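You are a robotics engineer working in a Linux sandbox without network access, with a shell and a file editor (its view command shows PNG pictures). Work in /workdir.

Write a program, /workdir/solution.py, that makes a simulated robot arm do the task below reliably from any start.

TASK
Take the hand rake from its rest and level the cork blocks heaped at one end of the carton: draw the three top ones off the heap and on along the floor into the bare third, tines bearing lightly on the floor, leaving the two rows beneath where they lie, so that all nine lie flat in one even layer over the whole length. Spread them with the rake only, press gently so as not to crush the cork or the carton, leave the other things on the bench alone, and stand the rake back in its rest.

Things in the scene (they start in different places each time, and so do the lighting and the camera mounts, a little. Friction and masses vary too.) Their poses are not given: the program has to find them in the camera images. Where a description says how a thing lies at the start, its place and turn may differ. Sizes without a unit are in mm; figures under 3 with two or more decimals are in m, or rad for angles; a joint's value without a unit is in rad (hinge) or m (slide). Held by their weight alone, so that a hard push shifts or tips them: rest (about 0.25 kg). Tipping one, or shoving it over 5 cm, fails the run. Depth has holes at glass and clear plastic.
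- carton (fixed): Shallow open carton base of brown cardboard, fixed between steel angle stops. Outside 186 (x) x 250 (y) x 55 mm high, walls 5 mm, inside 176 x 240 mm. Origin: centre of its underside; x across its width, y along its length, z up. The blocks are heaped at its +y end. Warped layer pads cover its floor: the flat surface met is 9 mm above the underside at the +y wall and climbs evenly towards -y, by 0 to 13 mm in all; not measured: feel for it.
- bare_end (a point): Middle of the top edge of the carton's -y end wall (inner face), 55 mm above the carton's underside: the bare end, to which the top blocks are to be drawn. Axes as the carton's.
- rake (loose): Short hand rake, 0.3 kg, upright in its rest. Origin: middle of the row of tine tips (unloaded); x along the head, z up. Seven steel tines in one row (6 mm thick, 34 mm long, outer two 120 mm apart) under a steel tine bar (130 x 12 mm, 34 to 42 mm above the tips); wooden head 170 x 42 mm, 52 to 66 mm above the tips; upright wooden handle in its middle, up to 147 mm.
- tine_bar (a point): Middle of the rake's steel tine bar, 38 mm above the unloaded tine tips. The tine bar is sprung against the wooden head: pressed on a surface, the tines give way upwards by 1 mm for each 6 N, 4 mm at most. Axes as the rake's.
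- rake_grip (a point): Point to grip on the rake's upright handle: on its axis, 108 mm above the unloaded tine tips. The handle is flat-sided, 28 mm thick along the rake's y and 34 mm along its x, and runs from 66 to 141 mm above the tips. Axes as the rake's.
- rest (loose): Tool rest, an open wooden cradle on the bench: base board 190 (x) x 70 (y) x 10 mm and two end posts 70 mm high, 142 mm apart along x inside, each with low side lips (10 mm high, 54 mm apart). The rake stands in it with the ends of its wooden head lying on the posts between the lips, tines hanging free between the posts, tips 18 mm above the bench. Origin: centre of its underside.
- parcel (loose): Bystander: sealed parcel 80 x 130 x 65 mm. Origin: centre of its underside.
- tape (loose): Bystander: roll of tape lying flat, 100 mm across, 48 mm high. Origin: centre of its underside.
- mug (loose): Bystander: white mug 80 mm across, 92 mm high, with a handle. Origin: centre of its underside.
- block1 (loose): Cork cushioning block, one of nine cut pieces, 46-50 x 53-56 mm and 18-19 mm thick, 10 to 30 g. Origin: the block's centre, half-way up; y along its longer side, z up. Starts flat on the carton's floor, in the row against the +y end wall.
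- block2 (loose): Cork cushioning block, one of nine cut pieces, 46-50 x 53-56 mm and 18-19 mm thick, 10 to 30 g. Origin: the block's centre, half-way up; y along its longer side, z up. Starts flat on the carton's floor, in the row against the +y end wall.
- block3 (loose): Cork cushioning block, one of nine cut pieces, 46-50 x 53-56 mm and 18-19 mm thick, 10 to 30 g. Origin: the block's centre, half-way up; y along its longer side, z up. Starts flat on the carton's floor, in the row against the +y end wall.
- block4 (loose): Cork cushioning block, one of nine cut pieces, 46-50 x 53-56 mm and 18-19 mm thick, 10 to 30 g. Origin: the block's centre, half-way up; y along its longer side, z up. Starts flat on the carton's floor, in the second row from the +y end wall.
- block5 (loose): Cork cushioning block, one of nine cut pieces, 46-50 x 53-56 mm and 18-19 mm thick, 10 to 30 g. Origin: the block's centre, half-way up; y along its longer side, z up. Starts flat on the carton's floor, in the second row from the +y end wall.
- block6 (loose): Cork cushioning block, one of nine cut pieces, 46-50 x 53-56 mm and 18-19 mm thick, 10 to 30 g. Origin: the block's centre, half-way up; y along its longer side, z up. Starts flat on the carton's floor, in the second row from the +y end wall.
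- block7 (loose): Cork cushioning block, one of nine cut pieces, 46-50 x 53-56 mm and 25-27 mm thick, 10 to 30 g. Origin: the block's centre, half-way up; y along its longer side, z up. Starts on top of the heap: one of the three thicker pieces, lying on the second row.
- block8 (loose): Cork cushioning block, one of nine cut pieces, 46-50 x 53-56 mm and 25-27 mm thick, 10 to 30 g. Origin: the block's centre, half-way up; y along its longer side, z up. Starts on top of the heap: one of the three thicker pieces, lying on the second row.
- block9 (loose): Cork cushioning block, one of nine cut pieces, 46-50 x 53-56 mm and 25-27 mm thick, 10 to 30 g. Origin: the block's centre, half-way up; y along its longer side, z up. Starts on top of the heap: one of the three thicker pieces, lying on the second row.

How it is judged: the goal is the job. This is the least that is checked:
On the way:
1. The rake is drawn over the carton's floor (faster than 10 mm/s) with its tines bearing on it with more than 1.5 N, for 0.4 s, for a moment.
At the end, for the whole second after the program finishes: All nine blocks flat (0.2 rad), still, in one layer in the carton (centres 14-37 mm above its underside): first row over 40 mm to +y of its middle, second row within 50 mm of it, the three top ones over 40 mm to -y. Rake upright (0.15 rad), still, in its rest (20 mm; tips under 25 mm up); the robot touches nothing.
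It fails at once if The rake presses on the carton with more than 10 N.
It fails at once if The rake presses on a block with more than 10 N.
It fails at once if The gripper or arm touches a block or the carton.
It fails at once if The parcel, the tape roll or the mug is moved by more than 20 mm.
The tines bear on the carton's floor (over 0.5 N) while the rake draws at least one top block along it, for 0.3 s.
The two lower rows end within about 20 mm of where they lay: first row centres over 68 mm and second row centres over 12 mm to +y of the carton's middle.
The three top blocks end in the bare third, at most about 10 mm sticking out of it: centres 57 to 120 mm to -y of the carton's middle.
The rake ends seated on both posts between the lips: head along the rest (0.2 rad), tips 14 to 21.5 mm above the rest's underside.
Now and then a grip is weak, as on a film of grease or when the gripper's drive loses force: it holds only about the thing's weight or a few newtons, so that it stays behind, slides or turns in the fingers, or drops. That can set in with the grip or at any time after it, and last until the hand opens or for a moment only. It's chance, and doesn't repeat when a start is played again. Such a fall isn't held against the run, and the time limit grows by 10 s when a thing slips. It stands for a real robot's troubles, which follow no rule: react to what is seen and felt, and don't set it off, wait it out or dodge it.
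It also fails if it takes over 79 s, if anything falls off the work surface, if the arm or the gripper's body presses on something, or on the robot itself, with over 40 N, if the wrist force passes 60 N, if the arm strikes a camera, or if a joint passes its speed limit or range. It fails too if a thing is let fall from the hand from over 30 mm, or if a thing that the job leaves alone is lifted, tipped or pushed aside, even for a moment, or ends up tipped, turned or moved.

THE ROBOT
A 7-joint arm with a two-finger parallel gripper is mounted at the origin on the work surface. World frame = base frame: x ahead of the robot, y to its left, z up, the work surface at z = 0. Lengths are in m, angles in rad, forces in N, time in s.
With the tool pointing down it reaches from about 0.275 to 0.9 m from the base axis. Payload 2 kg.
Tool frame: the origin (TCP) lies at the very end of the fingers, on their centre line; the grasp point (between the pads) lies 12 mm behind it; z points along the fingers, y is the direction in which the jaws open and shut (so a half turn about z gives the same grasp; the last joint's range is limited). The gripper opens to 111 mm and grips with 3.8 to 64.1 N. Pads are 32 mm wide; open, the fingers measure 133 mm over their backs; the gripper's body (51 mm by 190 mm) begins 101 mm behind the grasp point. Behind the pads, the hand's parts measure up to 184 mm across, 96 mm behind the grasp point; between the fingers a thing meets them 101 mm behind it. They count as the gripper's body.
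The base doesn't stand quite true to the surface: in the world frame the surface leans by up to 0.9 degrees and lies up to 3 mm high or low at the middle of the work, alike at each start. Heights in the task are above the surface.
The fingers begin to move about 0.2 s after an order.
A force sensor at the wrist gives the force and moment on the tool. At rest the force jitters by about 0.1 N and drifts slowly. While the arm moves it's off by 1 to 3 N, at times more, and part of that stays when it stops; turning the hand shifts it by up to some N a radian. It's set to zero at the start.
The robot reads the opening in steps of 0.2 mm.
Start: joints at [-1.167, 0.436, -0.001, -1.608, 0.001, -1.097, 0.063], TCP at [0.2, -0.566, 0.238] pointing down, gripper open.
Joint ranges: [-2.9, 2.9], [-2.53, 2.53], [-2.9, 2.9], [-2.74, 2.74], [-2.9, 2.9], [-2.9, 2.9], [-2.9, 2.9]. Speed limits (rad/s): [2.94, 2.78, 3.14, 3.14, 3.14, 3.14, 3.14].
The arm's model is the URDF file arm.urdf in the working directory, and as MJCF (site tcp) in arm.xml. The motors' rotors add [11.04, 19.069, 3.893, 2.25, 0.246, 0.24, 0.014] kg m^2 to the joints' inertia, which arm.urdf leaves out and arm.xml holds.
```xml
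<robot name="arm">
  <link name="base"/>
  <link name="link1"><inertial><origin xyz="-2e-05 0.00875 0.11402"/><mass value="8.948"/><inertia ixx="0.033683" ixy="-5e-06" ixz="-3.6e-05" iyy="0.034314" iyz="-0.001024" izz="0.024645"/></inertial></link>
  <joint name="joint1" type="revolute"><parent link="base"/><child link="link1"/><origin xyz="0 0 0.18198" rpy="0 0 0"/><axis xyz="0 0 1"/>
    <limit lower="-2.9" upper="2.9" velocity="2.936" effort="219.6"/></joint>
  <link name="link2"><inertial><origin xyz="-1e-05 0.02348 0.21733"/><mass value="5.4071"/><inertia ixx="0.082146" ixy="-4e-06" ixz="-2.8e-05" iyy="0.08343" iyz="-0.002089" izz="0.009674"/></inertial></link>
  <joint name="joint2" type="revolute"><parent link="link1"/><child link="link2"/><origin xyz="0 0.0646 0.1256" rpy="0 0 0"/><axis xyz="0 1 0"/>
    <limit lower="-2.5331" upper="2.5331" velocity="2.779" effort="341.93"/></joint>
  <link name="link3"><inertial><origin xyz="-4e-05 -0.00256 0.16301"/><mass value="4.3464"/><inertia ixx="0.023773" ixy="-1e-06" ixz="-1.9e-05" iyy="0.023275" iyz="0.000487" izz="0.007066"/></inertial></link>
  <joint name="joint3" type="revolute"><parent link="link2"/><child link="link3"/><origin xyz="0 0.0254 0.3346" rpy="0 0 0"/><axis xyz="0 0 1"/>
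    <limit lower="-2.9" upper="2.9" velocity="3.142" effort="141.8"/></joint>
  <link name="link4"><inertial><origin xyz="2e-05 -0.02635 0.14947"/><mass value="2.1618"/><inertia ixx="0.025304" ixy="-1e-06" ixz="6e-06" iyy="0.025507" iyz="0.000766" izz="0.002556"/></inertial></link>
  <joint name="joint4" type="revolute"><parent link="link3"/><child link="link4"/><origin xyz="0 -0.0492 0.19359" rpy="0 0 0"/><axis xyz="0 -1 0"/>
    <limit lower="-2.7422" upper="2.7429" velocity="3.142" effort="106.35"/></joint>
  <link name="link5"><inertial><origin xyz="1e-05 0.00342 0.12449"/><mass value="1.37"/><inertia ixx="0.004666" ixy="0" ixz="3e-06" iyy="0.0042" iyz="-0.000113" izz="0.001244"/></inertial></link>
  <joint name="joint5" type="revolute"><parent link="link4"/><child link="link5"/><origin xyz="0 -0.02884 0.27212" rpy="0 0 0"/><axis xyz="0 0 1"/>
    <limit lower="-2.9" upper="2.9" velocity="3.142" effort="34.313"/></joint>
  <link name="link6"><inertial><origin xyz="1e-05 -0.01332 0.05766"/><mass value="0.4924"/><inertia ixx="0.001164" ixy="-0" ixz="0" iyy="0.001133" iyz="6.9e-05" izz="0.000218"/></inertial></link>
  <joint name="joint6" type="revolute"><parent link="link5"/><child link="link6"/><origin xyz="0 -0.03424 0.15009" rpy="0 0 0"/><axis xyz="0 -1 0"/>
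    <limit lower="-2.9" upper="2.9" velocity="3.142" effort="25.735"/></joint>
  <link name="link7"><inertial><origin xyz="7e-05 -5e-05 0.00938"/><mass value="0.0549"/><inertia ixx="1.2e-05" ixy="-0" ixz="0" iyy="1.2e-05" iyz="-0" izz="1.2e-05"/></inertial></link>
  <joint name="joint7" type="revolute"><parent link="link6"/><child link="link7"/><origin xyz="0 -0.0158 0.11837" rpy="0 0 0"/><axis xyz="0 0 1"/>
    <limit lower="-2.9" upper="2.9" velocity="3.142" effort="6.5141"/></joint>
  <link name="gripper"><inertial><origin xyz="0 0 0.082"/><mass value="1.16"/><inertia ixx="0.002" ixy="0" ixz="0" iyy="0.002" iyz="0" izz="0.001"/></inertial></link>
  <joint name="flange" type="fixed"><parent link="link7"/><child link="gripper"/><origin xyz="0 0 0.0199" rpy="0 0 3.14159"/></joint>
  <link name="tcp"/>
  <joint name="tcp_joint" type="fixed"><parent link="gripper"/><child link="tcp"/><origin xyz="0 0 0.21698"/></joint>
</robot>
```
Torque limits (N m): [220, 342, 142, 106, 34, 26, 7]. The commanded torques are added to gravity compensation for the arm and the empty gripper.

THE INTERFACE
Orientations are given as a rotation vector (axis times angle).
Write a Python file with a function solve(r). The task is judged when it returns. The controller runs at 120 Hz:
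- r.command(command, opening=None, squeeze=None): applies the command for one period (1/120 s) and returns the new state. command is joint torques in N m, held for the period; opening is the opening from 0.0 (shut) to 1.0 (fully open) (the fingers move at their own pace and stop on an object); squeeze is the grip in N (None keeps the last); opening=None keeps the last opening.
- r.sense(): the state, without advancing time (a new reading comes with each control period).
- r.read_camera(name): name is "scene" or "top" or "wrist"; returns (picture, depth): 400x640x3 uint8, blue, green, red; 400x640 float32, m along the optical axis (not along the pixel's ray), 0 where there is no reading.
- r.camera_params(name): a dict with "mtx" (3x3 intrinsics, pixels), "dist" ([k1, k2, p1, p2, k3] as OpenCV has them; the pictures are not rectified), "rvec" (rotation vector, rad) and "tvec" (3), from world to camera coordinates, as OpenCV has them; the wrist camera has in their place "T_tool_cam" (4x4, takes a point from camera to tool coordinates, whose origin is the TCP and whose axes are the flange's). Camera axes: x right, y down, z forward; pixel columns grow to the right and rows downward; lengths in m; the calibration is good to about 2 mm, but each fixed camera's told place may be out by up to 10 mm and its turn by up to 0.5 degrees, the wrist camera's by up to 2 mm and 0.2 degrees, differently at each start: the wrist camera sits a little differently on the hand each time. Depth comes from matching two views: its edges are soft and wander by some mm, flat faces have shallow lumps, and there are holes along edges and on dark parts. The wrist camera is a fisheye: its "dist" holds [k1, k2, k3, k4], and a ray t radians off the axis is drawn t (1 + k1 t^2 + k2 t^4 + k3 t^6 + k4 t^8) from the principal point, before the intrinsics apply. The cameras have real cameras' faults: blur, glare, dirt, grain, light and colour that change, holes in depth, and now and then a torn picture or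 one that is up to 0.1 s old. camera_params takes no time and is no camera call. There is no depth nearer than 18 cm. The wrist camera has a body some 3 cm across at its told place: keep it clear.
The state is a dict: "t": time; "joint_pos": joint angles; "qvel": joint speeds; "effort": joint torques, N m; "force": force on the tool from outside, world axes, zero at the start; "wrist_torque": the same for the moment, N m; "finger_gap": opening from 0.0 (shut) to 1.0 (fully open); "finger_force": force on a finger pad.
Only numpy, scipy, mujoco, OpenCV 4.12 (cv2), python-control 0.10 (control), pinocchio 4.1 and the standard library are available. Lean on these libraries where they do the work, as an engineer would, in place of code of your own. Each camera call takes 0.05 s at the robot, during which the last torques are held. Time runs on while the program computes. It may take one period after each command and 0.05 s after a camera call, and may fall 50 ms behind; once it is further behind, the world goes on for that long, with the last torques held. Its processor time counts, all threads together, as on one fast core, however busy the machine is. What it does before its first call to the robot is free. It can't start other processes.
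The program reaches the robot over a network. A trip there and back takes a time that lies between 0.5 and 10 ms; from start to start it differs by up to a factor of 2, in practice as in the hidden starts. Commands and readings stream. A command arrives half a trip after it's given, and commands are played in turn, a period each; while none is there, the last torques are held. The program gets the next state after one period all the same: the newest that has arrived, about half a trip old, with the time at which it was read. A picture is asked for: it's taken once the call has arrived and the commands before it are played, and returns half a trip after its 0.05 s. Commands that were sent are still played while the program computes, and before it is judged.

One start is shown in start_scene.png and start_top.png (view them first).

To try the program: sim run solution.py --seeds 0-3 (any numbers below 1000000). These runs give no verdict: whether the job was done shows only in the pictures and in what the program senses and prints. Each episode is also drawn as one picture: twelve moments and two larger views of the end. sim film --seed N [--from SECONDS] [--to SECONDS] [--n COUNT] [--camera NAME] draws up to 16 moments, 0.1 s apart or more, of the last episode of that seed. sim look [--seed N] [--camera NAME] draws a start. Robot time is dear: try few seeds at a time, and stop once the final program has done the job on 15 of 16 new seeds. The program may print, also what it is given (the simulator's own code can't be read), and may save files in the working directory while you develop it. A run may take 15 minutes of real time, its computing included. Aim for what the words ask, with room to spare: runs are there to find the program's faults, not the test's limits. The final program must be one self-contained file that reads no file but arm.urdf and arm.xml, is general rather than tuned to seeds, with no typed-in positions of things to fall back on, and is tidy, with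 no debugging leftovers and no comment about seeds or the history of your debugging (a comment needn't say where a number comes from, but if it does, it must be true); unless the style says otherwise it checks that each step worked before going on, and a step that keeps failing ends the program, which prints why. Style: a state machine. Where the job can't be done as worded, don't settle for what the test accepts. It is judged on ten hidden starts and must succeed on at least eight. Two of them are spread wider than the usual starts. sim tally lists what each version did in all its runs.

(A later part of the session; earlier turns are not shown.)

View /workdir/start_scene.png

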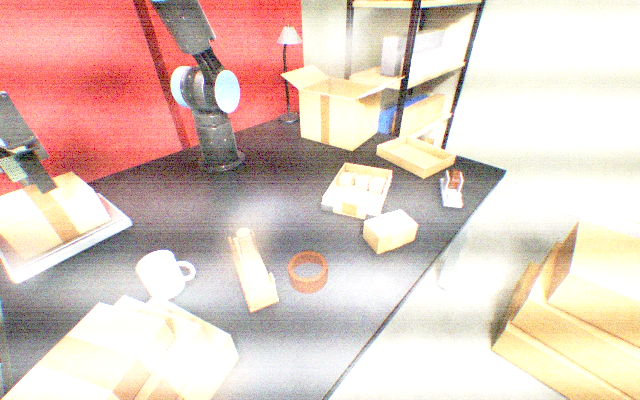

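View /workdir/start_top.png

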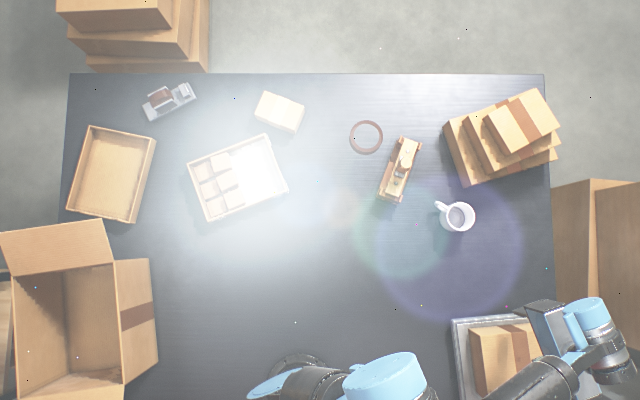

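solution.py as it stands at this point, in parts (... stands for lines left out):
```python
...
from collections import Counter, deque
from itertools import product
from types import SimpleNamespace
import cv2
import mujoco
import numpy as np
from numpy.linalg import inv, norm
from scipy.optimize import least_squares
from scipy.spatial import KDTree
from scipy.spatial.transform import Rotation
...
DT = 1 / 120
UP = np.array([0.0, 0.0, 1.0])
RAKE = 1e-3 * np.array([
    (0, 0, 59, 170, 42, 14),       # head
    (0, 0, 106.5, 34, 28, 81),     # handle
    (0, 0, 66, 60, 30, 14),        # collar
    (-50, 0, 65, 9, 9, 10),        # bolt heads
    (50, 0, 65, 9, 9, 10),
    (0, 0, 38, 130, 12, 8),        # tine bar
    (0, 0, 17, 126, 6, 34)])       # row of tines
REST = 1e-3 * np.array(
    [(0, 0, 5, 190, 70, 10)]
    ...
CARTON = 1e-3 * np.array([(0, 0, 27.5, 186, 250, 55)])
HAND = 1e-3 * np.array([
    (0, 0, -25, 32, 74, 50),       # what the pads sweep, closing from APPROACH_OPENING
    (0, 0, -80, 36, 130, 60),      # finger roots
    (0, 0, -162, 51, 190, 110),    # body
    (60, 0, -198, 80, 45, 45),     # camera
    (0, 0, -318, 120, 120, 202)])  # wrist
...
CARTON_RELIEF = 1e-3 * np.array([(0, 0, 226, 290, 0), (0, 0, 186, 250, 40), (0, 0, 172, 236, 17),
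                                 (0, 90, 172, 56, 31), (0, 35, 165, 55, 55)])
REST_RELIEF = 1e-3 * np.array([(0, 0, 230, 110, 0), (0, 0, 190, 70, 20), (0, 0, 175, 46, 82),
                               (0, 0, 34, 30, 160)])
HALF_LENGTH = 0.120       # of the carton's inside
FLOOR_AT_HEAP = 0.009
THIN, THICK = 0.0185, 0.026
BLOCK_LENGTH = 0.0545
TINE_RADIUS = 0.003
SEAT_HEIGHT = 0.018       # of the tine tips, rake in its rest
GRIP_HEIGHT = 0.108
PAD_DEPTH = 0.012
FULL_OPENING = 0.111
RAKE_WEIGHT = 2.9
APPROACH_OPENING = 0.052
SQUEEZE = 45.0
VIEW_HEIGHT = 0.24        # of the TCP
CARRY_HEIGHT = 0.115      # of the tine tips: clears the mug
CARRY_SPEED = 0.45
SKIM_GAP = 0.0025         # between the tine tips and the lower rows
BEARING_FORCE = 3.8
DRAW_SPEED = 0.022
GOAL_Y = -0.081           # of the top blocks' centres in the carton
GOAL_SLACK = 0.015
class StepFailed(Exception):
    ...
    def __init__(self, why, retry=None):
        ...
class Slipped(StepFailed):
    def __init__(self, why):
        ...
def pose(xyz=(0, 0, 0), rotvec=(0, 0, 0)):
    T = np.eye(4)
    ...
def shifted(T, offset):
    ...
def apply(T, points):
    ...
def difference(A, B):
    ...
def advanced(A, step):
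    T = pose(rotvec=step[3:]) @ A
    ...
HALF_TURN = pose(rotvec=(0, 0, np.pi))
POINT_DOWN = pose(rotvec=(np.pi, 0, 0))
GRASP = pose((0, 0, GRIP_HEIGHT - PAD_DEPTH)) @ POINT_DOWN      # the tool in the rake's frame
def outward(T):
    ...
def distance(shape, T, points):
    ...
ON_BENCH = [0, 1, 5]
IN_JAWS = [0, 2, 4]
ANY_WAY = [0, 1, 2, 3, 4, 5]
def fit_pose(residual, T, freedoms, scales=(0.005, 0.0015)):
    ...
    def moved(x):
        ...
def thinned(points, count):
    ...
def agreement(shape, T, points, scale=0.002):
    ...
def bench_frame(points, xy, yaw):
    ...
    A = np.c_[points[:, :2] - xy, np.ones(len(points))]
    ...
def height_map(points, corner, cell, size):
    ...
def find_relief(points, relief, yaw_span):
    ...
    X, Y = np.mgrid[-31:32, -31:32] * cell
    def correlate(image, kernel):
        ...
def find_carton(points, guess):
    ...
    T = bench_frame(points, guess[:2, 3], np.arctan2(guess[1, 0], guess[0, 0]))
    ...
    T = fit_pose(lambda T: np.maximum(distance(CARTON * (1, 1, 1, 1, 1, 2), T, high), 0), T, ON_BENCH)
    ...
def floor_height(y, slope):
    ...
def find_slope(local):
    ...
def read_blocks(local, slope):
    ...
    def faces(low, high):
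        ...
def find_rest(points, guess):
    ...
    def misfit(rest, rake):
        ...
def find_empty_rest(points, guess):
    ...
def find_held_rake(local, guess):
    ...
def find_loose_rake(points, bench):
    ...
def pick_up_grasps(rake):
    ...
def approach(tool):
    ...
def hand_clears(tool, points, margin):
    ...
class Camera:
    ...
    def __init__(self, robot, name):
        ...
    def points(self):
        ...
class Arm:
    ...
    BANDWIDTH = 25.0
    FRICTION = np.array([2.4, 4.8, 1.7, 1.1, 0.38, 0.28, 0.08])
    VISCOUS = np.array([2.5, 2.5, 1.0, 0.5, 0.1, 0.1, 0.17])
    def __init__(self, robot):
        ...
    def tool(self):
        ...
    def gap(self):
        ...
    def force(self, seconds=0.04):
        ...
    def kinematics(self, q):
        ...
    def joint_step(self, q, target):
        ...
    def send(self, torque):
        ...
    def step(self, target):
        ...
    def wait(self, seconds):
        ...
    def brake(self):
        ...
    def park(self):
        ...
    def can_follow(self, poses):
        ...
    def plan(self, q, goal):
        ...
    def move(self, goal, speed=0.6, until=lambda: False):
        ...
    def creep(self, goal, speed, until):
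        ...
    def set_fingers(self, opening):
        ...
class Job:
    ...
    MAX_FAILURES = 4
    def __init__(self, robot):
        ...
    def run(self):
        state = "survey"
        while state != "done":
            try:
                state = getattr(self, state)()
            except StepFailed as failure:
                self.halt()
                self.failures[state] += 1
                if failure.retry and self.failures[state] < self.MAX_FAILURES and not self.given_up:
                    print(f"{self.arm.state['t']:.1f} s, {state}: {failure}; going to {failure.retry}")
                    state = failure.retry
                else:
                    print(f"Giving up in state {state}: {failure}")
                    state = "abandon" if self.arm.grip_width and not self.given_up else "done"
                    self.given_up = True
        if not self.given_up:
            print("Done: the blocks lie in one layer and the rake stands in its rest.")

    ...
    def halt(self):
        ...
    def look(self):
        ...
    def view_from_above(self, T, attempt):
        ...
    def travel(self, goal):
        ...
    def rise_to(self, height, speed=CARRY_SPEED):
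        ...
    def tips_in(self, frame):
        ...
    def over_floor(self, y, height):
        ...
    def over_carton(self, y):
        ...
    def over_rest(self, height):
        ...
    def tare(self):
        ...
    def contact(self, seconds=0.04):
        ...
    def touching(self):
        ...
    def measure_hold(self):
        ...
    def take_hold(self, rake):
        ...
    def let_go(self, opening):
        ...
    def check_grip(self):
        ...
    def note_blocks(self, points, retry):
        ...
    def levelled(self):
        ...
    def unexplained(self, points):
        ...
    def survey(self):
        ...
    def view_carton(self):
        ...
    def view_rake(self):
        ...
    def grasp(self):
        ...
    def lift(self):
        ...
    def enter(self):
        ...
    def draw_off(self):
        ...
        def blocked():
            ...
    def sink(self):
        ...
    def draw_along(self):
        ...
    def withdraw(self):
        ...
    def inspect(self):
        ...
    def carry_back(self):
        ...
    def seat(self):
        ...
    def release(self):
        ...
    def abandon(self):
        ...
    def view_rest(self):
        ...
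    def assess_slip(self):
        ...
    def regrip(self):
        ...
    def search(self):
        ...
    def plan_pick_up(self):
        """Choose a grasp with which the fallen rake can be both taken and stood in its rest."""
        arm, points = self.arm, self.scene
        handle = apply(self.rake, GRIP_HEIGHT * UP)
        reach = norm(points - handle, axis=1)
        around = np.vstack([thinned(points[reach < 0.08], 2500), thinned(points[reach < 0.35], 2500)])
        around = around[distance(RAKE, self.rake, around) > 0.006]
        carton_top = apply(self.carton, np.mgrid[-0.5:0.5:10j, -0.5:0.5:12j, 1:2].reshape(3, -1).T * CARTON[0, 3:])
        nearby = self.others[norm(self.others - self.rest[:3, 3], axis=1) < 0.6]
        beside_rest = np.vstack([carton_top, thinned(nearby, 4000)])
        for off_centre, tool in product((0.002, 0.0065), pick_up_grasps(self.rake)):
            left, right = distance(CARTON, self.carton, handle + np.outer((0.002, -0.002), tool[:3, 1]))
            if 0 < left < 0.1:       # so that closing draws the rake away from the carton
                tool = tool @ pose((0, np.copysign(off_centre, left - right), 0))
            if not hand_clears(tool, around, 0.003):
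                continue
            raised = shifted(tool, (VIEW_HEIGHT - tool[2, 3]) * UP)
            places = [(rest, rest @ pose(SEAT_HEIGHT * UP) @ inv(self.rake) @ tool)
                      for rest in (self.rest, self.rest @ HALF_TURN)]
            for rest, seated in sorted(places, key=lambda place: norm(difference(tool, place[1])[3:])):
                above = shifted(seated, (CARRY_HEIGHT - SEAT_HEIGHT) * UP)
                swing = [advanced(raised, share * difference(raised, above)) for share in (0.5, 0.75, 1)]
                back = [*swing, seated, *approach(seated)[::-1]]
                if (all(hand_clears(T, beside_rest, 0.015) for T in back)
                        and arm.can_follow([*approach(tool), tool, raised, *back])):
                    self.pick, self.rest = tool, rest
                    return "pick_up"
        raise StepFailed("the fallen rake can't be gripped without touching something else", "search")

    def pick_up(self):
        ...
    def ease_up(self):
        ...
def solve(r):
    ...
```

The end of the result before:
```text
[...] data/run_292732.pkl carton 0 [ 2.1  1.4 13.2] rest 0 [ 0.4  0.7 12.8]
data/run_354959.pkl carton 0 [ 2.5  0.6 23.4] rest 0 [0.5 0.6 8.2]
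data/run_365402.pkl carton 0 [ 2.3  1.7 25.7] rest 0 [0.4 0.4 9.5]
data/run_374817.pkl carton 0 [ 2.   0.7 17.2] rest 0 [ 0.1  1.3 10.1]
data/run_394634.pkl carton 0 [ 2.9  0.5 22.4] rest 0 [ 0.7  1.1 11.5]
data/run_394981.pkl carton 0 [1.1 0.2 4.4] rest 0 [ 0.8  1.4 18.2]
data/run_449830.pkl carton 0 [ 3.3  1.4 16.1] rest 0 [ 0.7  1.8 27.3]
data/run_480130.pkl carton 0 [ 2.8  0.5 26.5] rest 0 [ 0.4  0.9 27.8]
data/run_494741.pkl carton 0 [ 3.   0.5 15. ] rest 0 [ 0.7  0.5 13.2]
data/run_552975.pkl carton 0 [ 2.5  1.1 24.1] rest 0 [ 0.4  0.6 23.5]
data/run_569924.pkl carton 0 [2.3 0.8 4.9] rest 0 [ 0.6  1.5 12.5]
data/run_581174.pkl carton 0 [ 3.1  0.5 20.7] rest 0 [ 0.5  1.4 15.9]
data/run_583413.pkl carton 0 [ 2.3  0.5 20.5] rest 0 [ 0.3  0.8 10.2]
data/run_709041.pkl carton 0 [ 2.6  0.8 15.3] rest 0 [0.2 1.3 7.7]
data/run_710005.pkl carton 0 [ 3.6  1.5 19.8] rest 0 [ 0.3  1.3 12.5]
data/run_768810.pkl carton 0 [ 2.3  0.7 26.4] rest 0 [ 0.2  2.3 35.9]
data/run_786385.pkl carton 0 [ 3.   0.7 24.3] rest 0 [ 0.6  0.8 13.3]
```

```bash
cd /workdir; sed -i 's/product((0.002, 0.0065)/product((0.002, 0.005)/' solution.py; python3 - <<'E'
s=open('solution.py').read()
s=s.replace('''            print("Done: the blocks lie in one layer and the rake stands in its rest.")''','''            centres = [round(1000 * lane.centre) for lane in self.lanes]
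            print(f"Done: the top blocks lie flat at y = {centres} mm and the rake stands in its rest.")''')
open('solution.py','w').write(s)
E
md5sum solution.py; sim run solution.py --seeds 100-107 | grep -v printed:
```

```text
105931d260a0052d4707d466ab250e5d  solution.py
seed 100: ran (33.91 s, 1.07 s of it while the program computed)
  peaks (forces smoothed over 0.04 s; joint_speed as a share of its limit): {'wrist_N': 4.67, 'joint_speed': 0.51}
    Done: the top blocks lie flat at y = [-80, -81, -81] mm and the rake stands in its rest.
seed 101: ran (33.87 s, 1.07 s of it while the program computed)
  peaks (forces smoothed over 0.04 s; joint_speed as a share of its limit): {'wrist_N': 4.71, 'joint_speed': 0.49}
    Done: the top blocks lie flat at y = [-81, -81, -81] mm and the rake stands in its rest.
seed 102: ran (35.93 s, 1.01 s of it while the program computed)
  peaks (forces smoothed over 0.04 s; joint_speed as a share of its limit): {'wrist_N': 4.76, 'joint_speed': 0.51}
    Done: the top blocks lie flat at y = [-80, -81, -81] mm and the rake stands in its rest.
seed 103: ran (42.33 s, 1.19 s of it while the program computed)
  peaks (forces smoothed over 0.04 s; joint_speed as a share of its limit): {'wrist_N': 4.61, 'joint_speed': 0.54}
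    9.4 s, lift: the rake has moved in the fingers; going to assess_slip
    Done: the top blocks lie flat at y = [-80, -81, -81] mm and the rake stands in its rest.
seed 104: ran (35.37 s, 0.91 s of it while the program computed)
  peaks (forces smoothed over 0.04 s; joint_speed as a share of its limit): {'wrist_N': 4.61, 'joint_speed': 0.51}
    Done: the top blocks lie flat at y = [-80, -81, -81] mm and the rake stands in its rest.
seed 105: ran (33.62 s, 0.97 s of it while the program computed)
  peaks (forces smoothed over 0.04 s; joint_speed as a share of its limit): {'wrist_N': 4.63, 'joint_speed': 0.49}
    Done: the top blocks lie flat at y = [-82, -81, -81] mm and the rake stands in its rest.
seed 106: ran (51.88 s, 1.14 s of it while the program computed)
  peaks (forces smoothed over 0.04 s; joint_speed as a share of its limit): {'wrist_N': 4.6, 'joint_speed': 0.45}
    8.2 s, lift: the fingers have lost their hold; going to assess_slip
    15.5 s, lift: the rake has moved in the fingers; going to assess_slip
    Done: the top blocks lie flat at y = [-80, -81, -81] mm and the rake stands in its rest.
seed 107: ran (34.24 s, 0.86 s of it while the program computed)
  peaks (forces smoothed over 0.04 s; joint_speed as a share of its limit): {'wrist_N': 6.99, 'joint_speed': 0.48}
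    Done: the top blocks lie flat at y = [-80, -81, -81] mm and the rake stands in its rest.
seed 100 drawn, picture: /workdir/pics/film_40_100.png
seed 101 drawn, picture: /workdir/pics/film_40_101.png
seed 102 drawn, picture: /workdir/pics/film_40_102.png
seed 103 drawn, picture: /workdir/pics/film_40_103.png
seed 104 drawn, picture: /workdir/pics/film_40_104.png
seed 105 drawn, picture: /workdir/pics/film_40_105.png
seed 106 drawn, picture: /workdir/pics/film_40_106.png
seed 107 drawn, picture: /workdir/pics/film_40_107.png
8 run
```

```bash
cd /workdir; sim run solution.py --seeds 108-115 | grep -v -e printed: -e drawn; python3 - <<'E'
import cv2,glob,numpy as np
for name,seeds in(('a',range(100,108)),('b',range(108,116))):
    T=[]
    for s in seeds:
        im=cv2.imread(glob.glob('pics/film_*_%d.png'%s)[0])
        sc=np.vstack([im[45:225,0:260],im[495:675,900:1160]])
        t=np.hstack([sc,cv2.resize(im[720:960,240:360],(180,360)),cv2.resize(im[800:1030,730:1050],(500,360),interpolation=cv2.INTER_CUBIC)])
        cv2.putText(t,str(s),(450,350),0,.8,(0,255,255),2); T.append(t)
    cv2.imwrite('pics/%s.png'%name,np.vstack([np.hstack(T[i:i+2]) for i in range(0,8,2)]))
E
```

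View /workdir/pics/a.png

View /workdir/pics/b.png

```text
seed 108: ran (34.42 s, 0.97 s of it while the program computed)
  peaks (forces smoothed over 0.04 s; joint_speed as a share of its limit): {'wrist_N': 4.66, 'joint_speed': 0.53}
    Done: the top blocks lie flat at y = [-80, -81, -80] mm and the rake stands in its rest.
seed 109: ran (34.81 s, 1.12 s of it while the program computed)
  peaks (forces smoothed over 0.04 s; joint_speed as a share of its limit): {'wrist_N': 4.64, 'joint_speed': 0.5}
    Done: the top blocks lie flat at y = [-82, -84, -82] mm and the rake stands in its rest.
seed 110: ran (34.32 s, 0.99 s of it while the program computed)
  peaks (forces smoothed over 0.04 s; joint_speed as a share of its limit): {'wrist_N': 4.69, 'joint_speed': 0.46}
    Done: the top blocks lie flat at y = [-80, -81, -81] mm and the rake stands in its rest.
seed 111: ran (39.98 s, 1.12 s of it while the program computed)
  peaks (forces smoothed over 0.04 s; joint_speed as a share of its limit): {'wrist_N': 4.75, 'joint_speed': 0.46}
    8.5 s, lift: the fingers have lost their hold; going to assess_slip
    Done: the top blocks lie flat at y = [-80, -81, -81] mm and the rake stands in its rest.
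seed 112: ran (35.83 s, 0.9 s of it while the program computed)
  peaks (forces smoothed over 0.04 s; joint_speed as a share of its limit): {'wrist_N': 4.64, 'joint_speed': 0.47}
    Done: the top blocks lie flat at y = [-80, -81, -81] mm and the rake stands in its rest.
seed 113: ran (34.56 s, 1.0 s of it while the program computed)
  peaks (forces smoothed over 0.04 s; joint_speed as a share of its limit): {'wrist_N': 4.61, 'joint_speed': 0.44}
    Done: the top blocks lie flat at y = [-80, -81, -81] mm and the rake stands in its rest.
seed 114: ran (34.53 s, 0.98 s of it while the program computed)
  peaks (forces smoothed over 0.04 s; joint_speed as a share of its limit): {'wrist_N': 4.6, 'joint_speed': 0.52}
    Done: the top blocks lie flat at y = [-80, -81, -80] mm and the rake stands in its rest.
seed 115: ran (34.93 s, 0.83 s of it while the program computed)
  peaks (forces smoothed over 0.04 s; joint_speed as a share of its limit): {'wrist_N': 4.66, 'joint_speed': 0.54}
    Done: the top blocks lie flat at y = [-80, -82, -81] mm and the rake stands in its rest.
8 run
```

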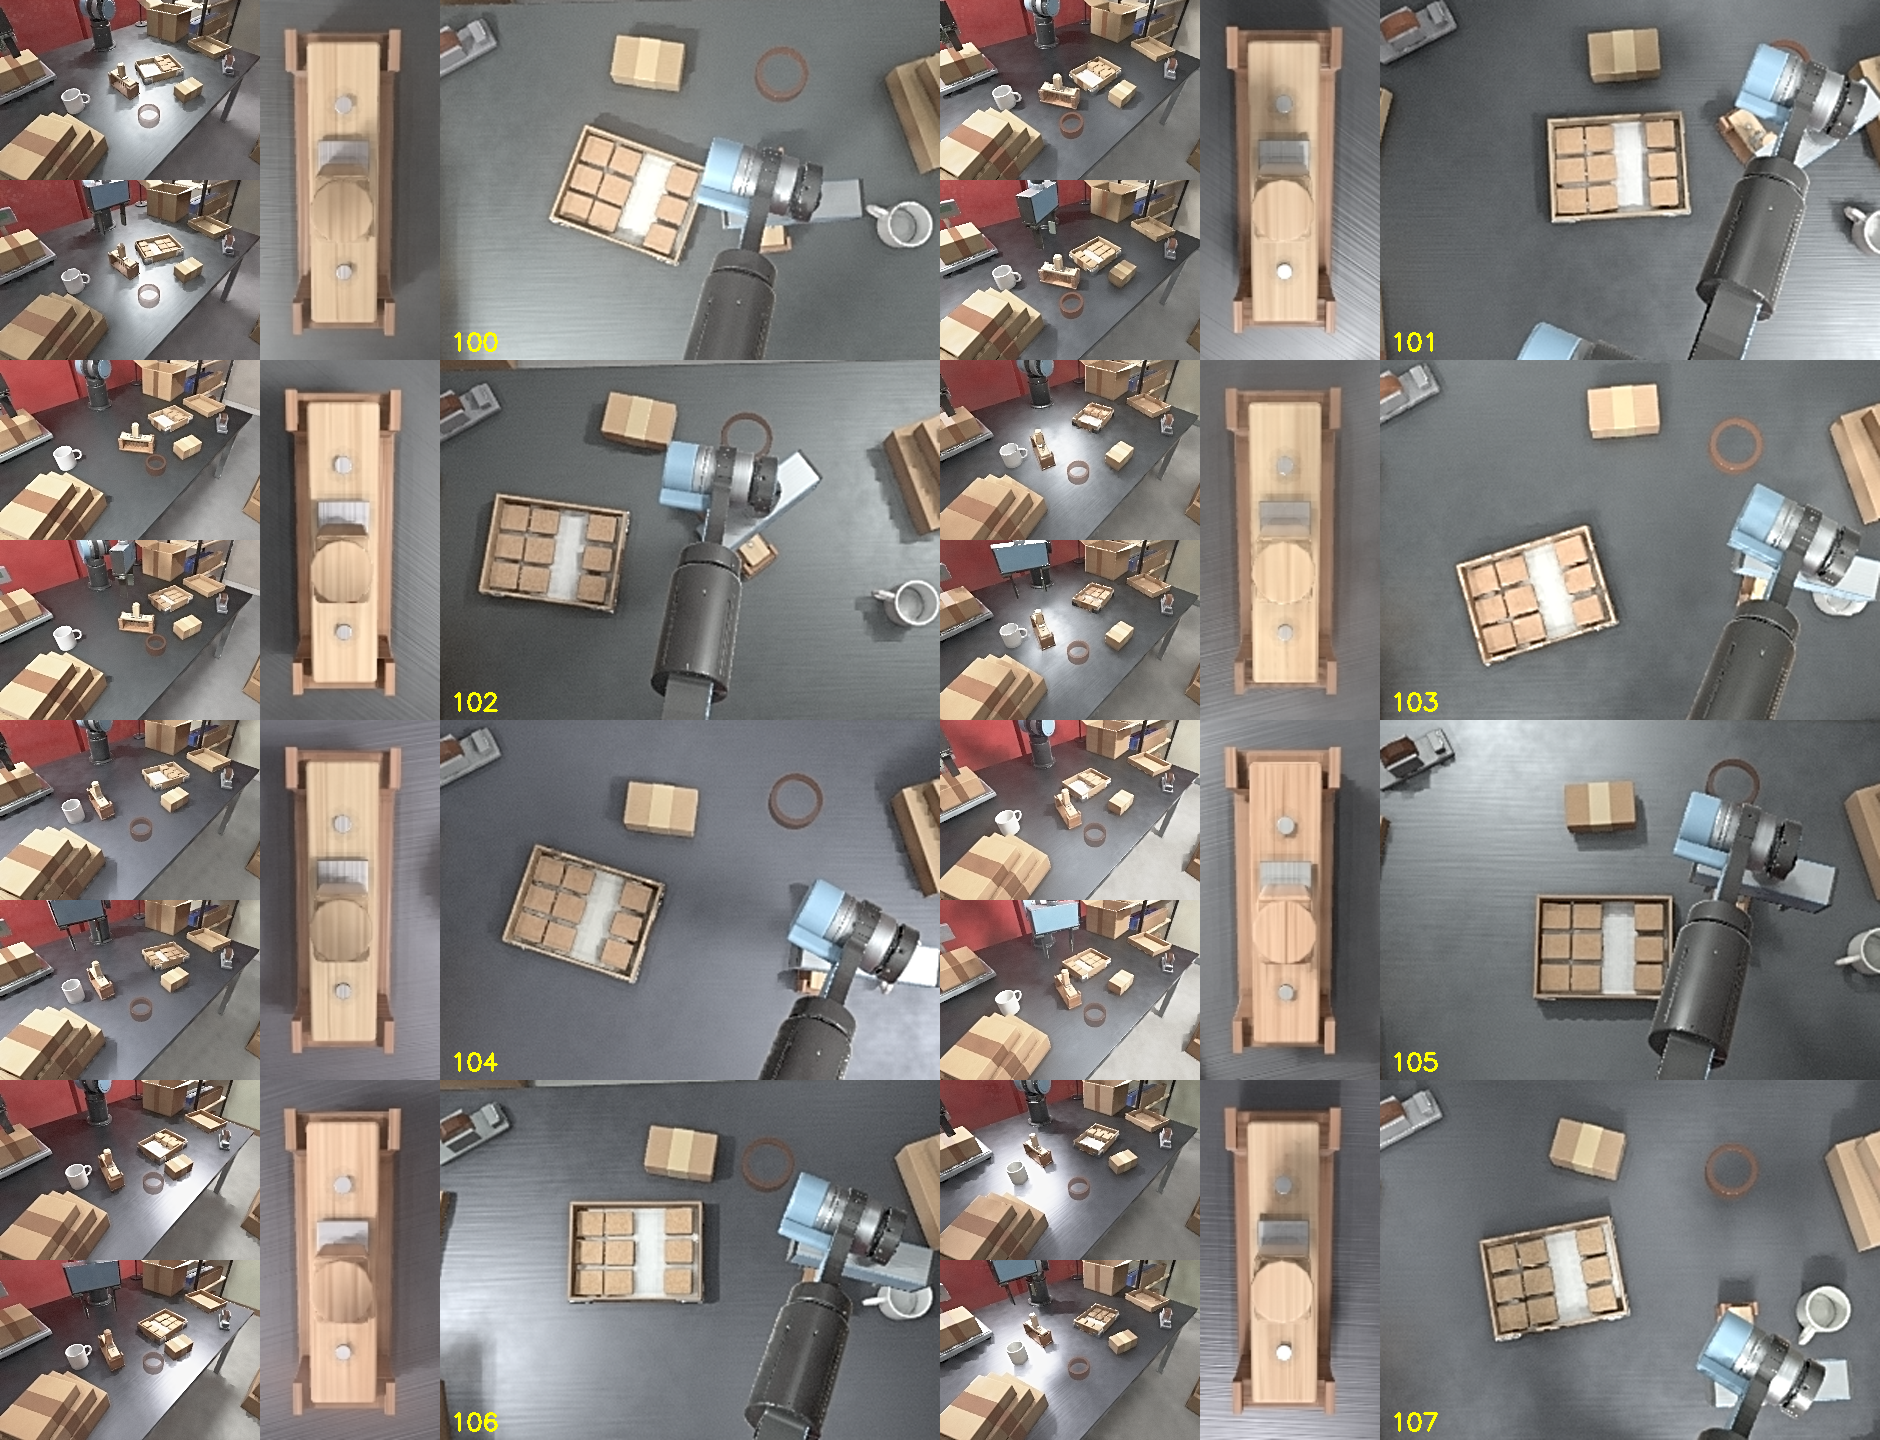

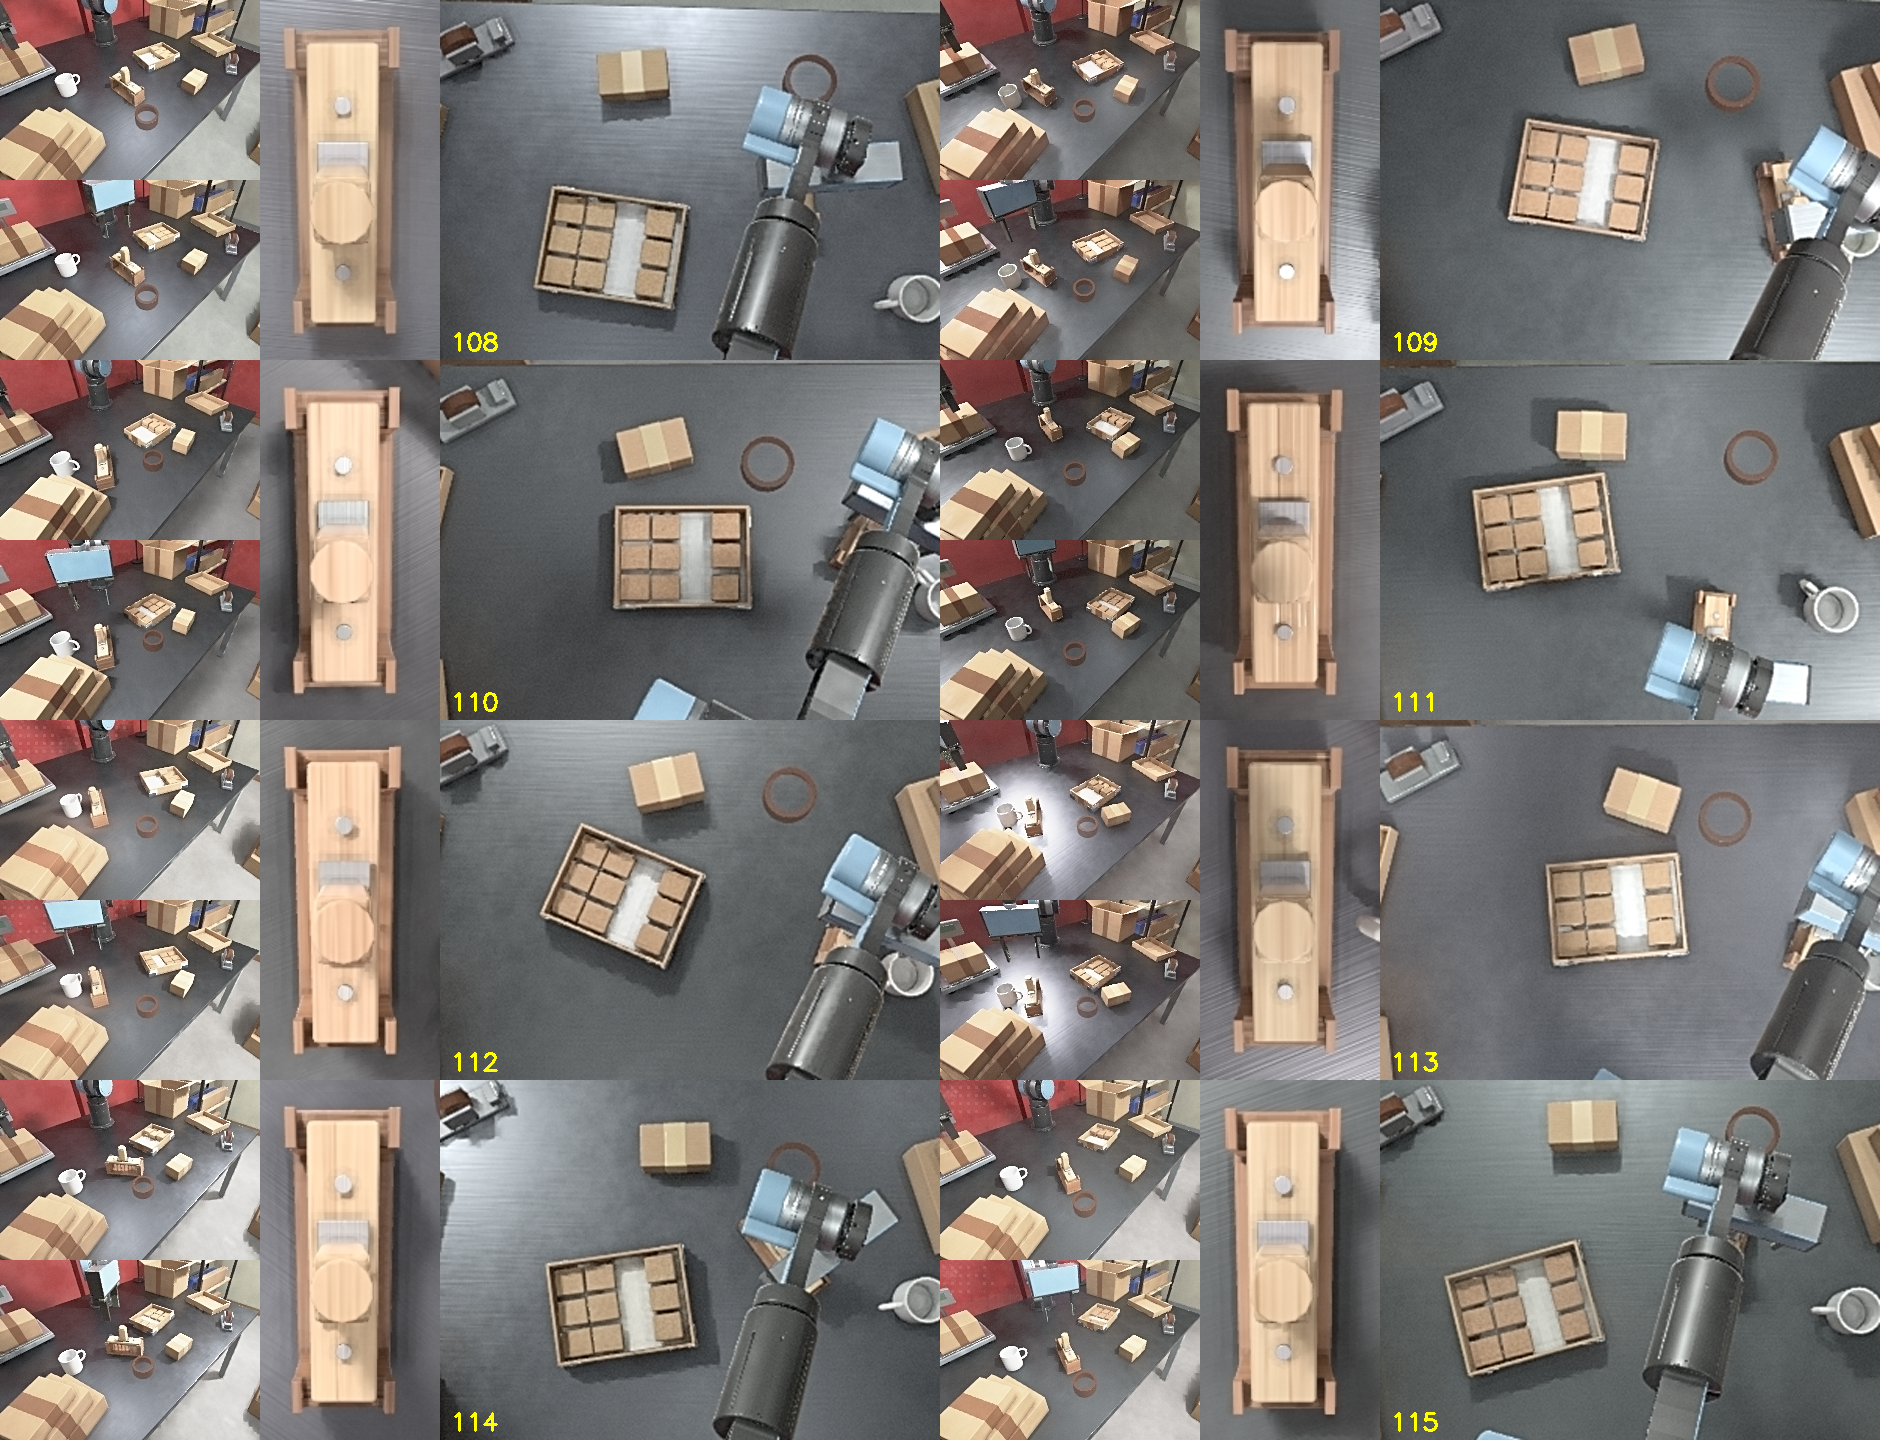

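```bash
cd /workdir; md5sum solution.py; sim tally solution.py | tail -12; sim film --seed 106 --from 13.6 --to 23.5 --n 12 --camera wrist; cp $(ls -t pics/part* | head -1) pics/c.png; rm -rf data __pycache__; grep -n -i -E "print|seed|open\(" solution.py
```

View /workdir/pics/c.png

```text
105931d260a0052d4707d466ab250e5d  solution.py
version 7, dev/f_9.py: 1 runs, on seeds 9; peak wrist force 5 N, highest fall 2 mm, largest shift of a thing to be left alone 0 mm
version 8, dev/f_10.py: 1 runs, on seeds 10; peak wrist force 5 N, highest fall 60 mm, largest shift of a thing to be left alone 0 mm
version 9, dev/f_11.py: 1 runs, on seeds 11; peak wrist force 5 N, highest fall 93 mm, largest shift of a thing to be left alone 0 mm
version 10, dev/f_12.py: 1 runs, on seeds 12; peak wrist force 5 N, highest fall 3 mm, largest shift of a thing to be left alone 0 mm
version 11, dev/f_13.py: 1 runs, on seeds 13; peak wrist force 5 N, highest fall 3 mm, largest shift of a thing to be left alone 0 mm
version 12, dev/f_14.py: 1 runs, on seeds 14; peak wrist force 5 N, highest fall 50 mm, largest shift of a thing to be left alone 0 mm
version 13, dev/f_15.py: 2 runs, on seeds 15; peak wrist force 8 N, highest fall 78 mm, largest shift of a thing to be left alone 0 mm
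version 14, dev/f_13.py: 1 runs, on seeds 13; peak wrist force 5 N, highest fall 2 mm, largest shift of a thing to be left alone 0 mm
version 15, dev/f_16.py: 1 runs, on seeds 16; peak wrist force 6 N, highest fall 2 mm, largest shift of a thing to be left alone 0 mm
version 16, dev/f_13.py: 2 runs, on seeds 13; peak wrist force 5 N, highest fall 88 mm, largest shift of a thing to be left alone 0 mm
version 17, dev/f_17.py: 1 runs, on seeds 17; peak wrist force 4 N, highest fall 65 mm, largest shift of a thing to be left alone 0 mm
version 18, solution.py as it stands: 16 runs, on seeds 100-115; peak wrist force 7 N, highest fall 3 mm, largest shift of a thing to be left alone 0 mm
picture: /workdir/pics/part_2_106.png
571:                    print(f"{self.arm.state['t']:.1f} s, {state}: {failure}; going to {failure.retry}")
574:                    print(f"Giving up in state {state}: {failure}")
579:            print(f"Done: the top blocks lie flat at y = {centres} mm and the rake stands in its rest.")
677:            print("A block of the lower rows has been pushed out of its place.")
```

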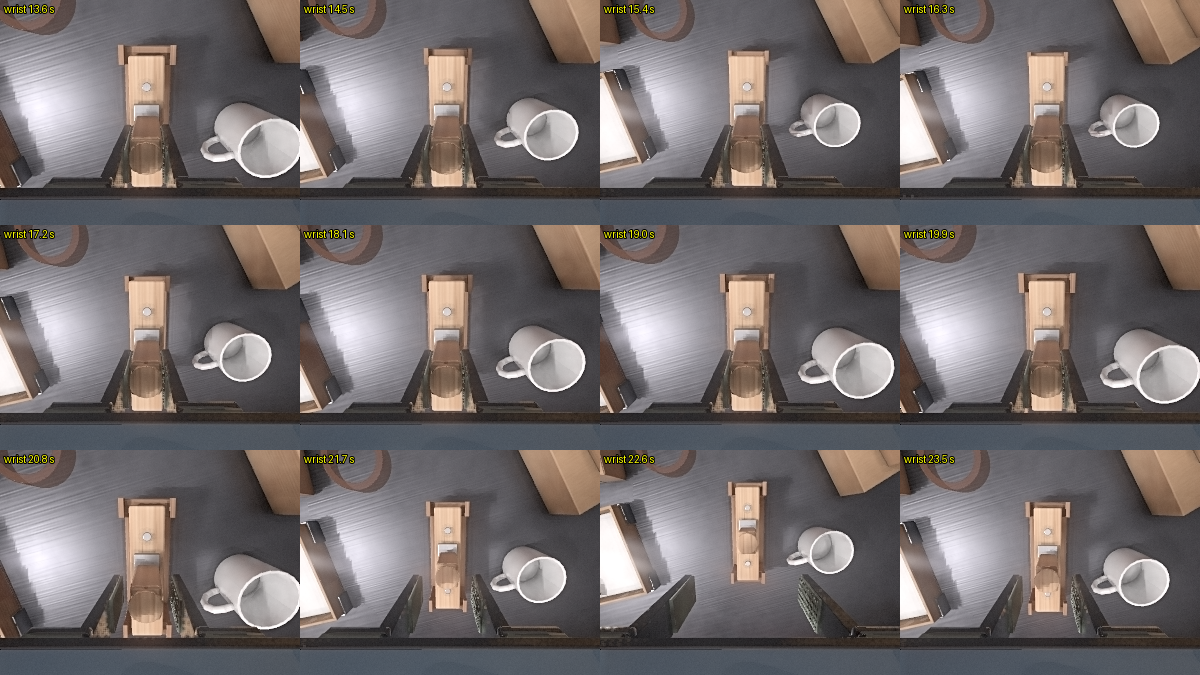

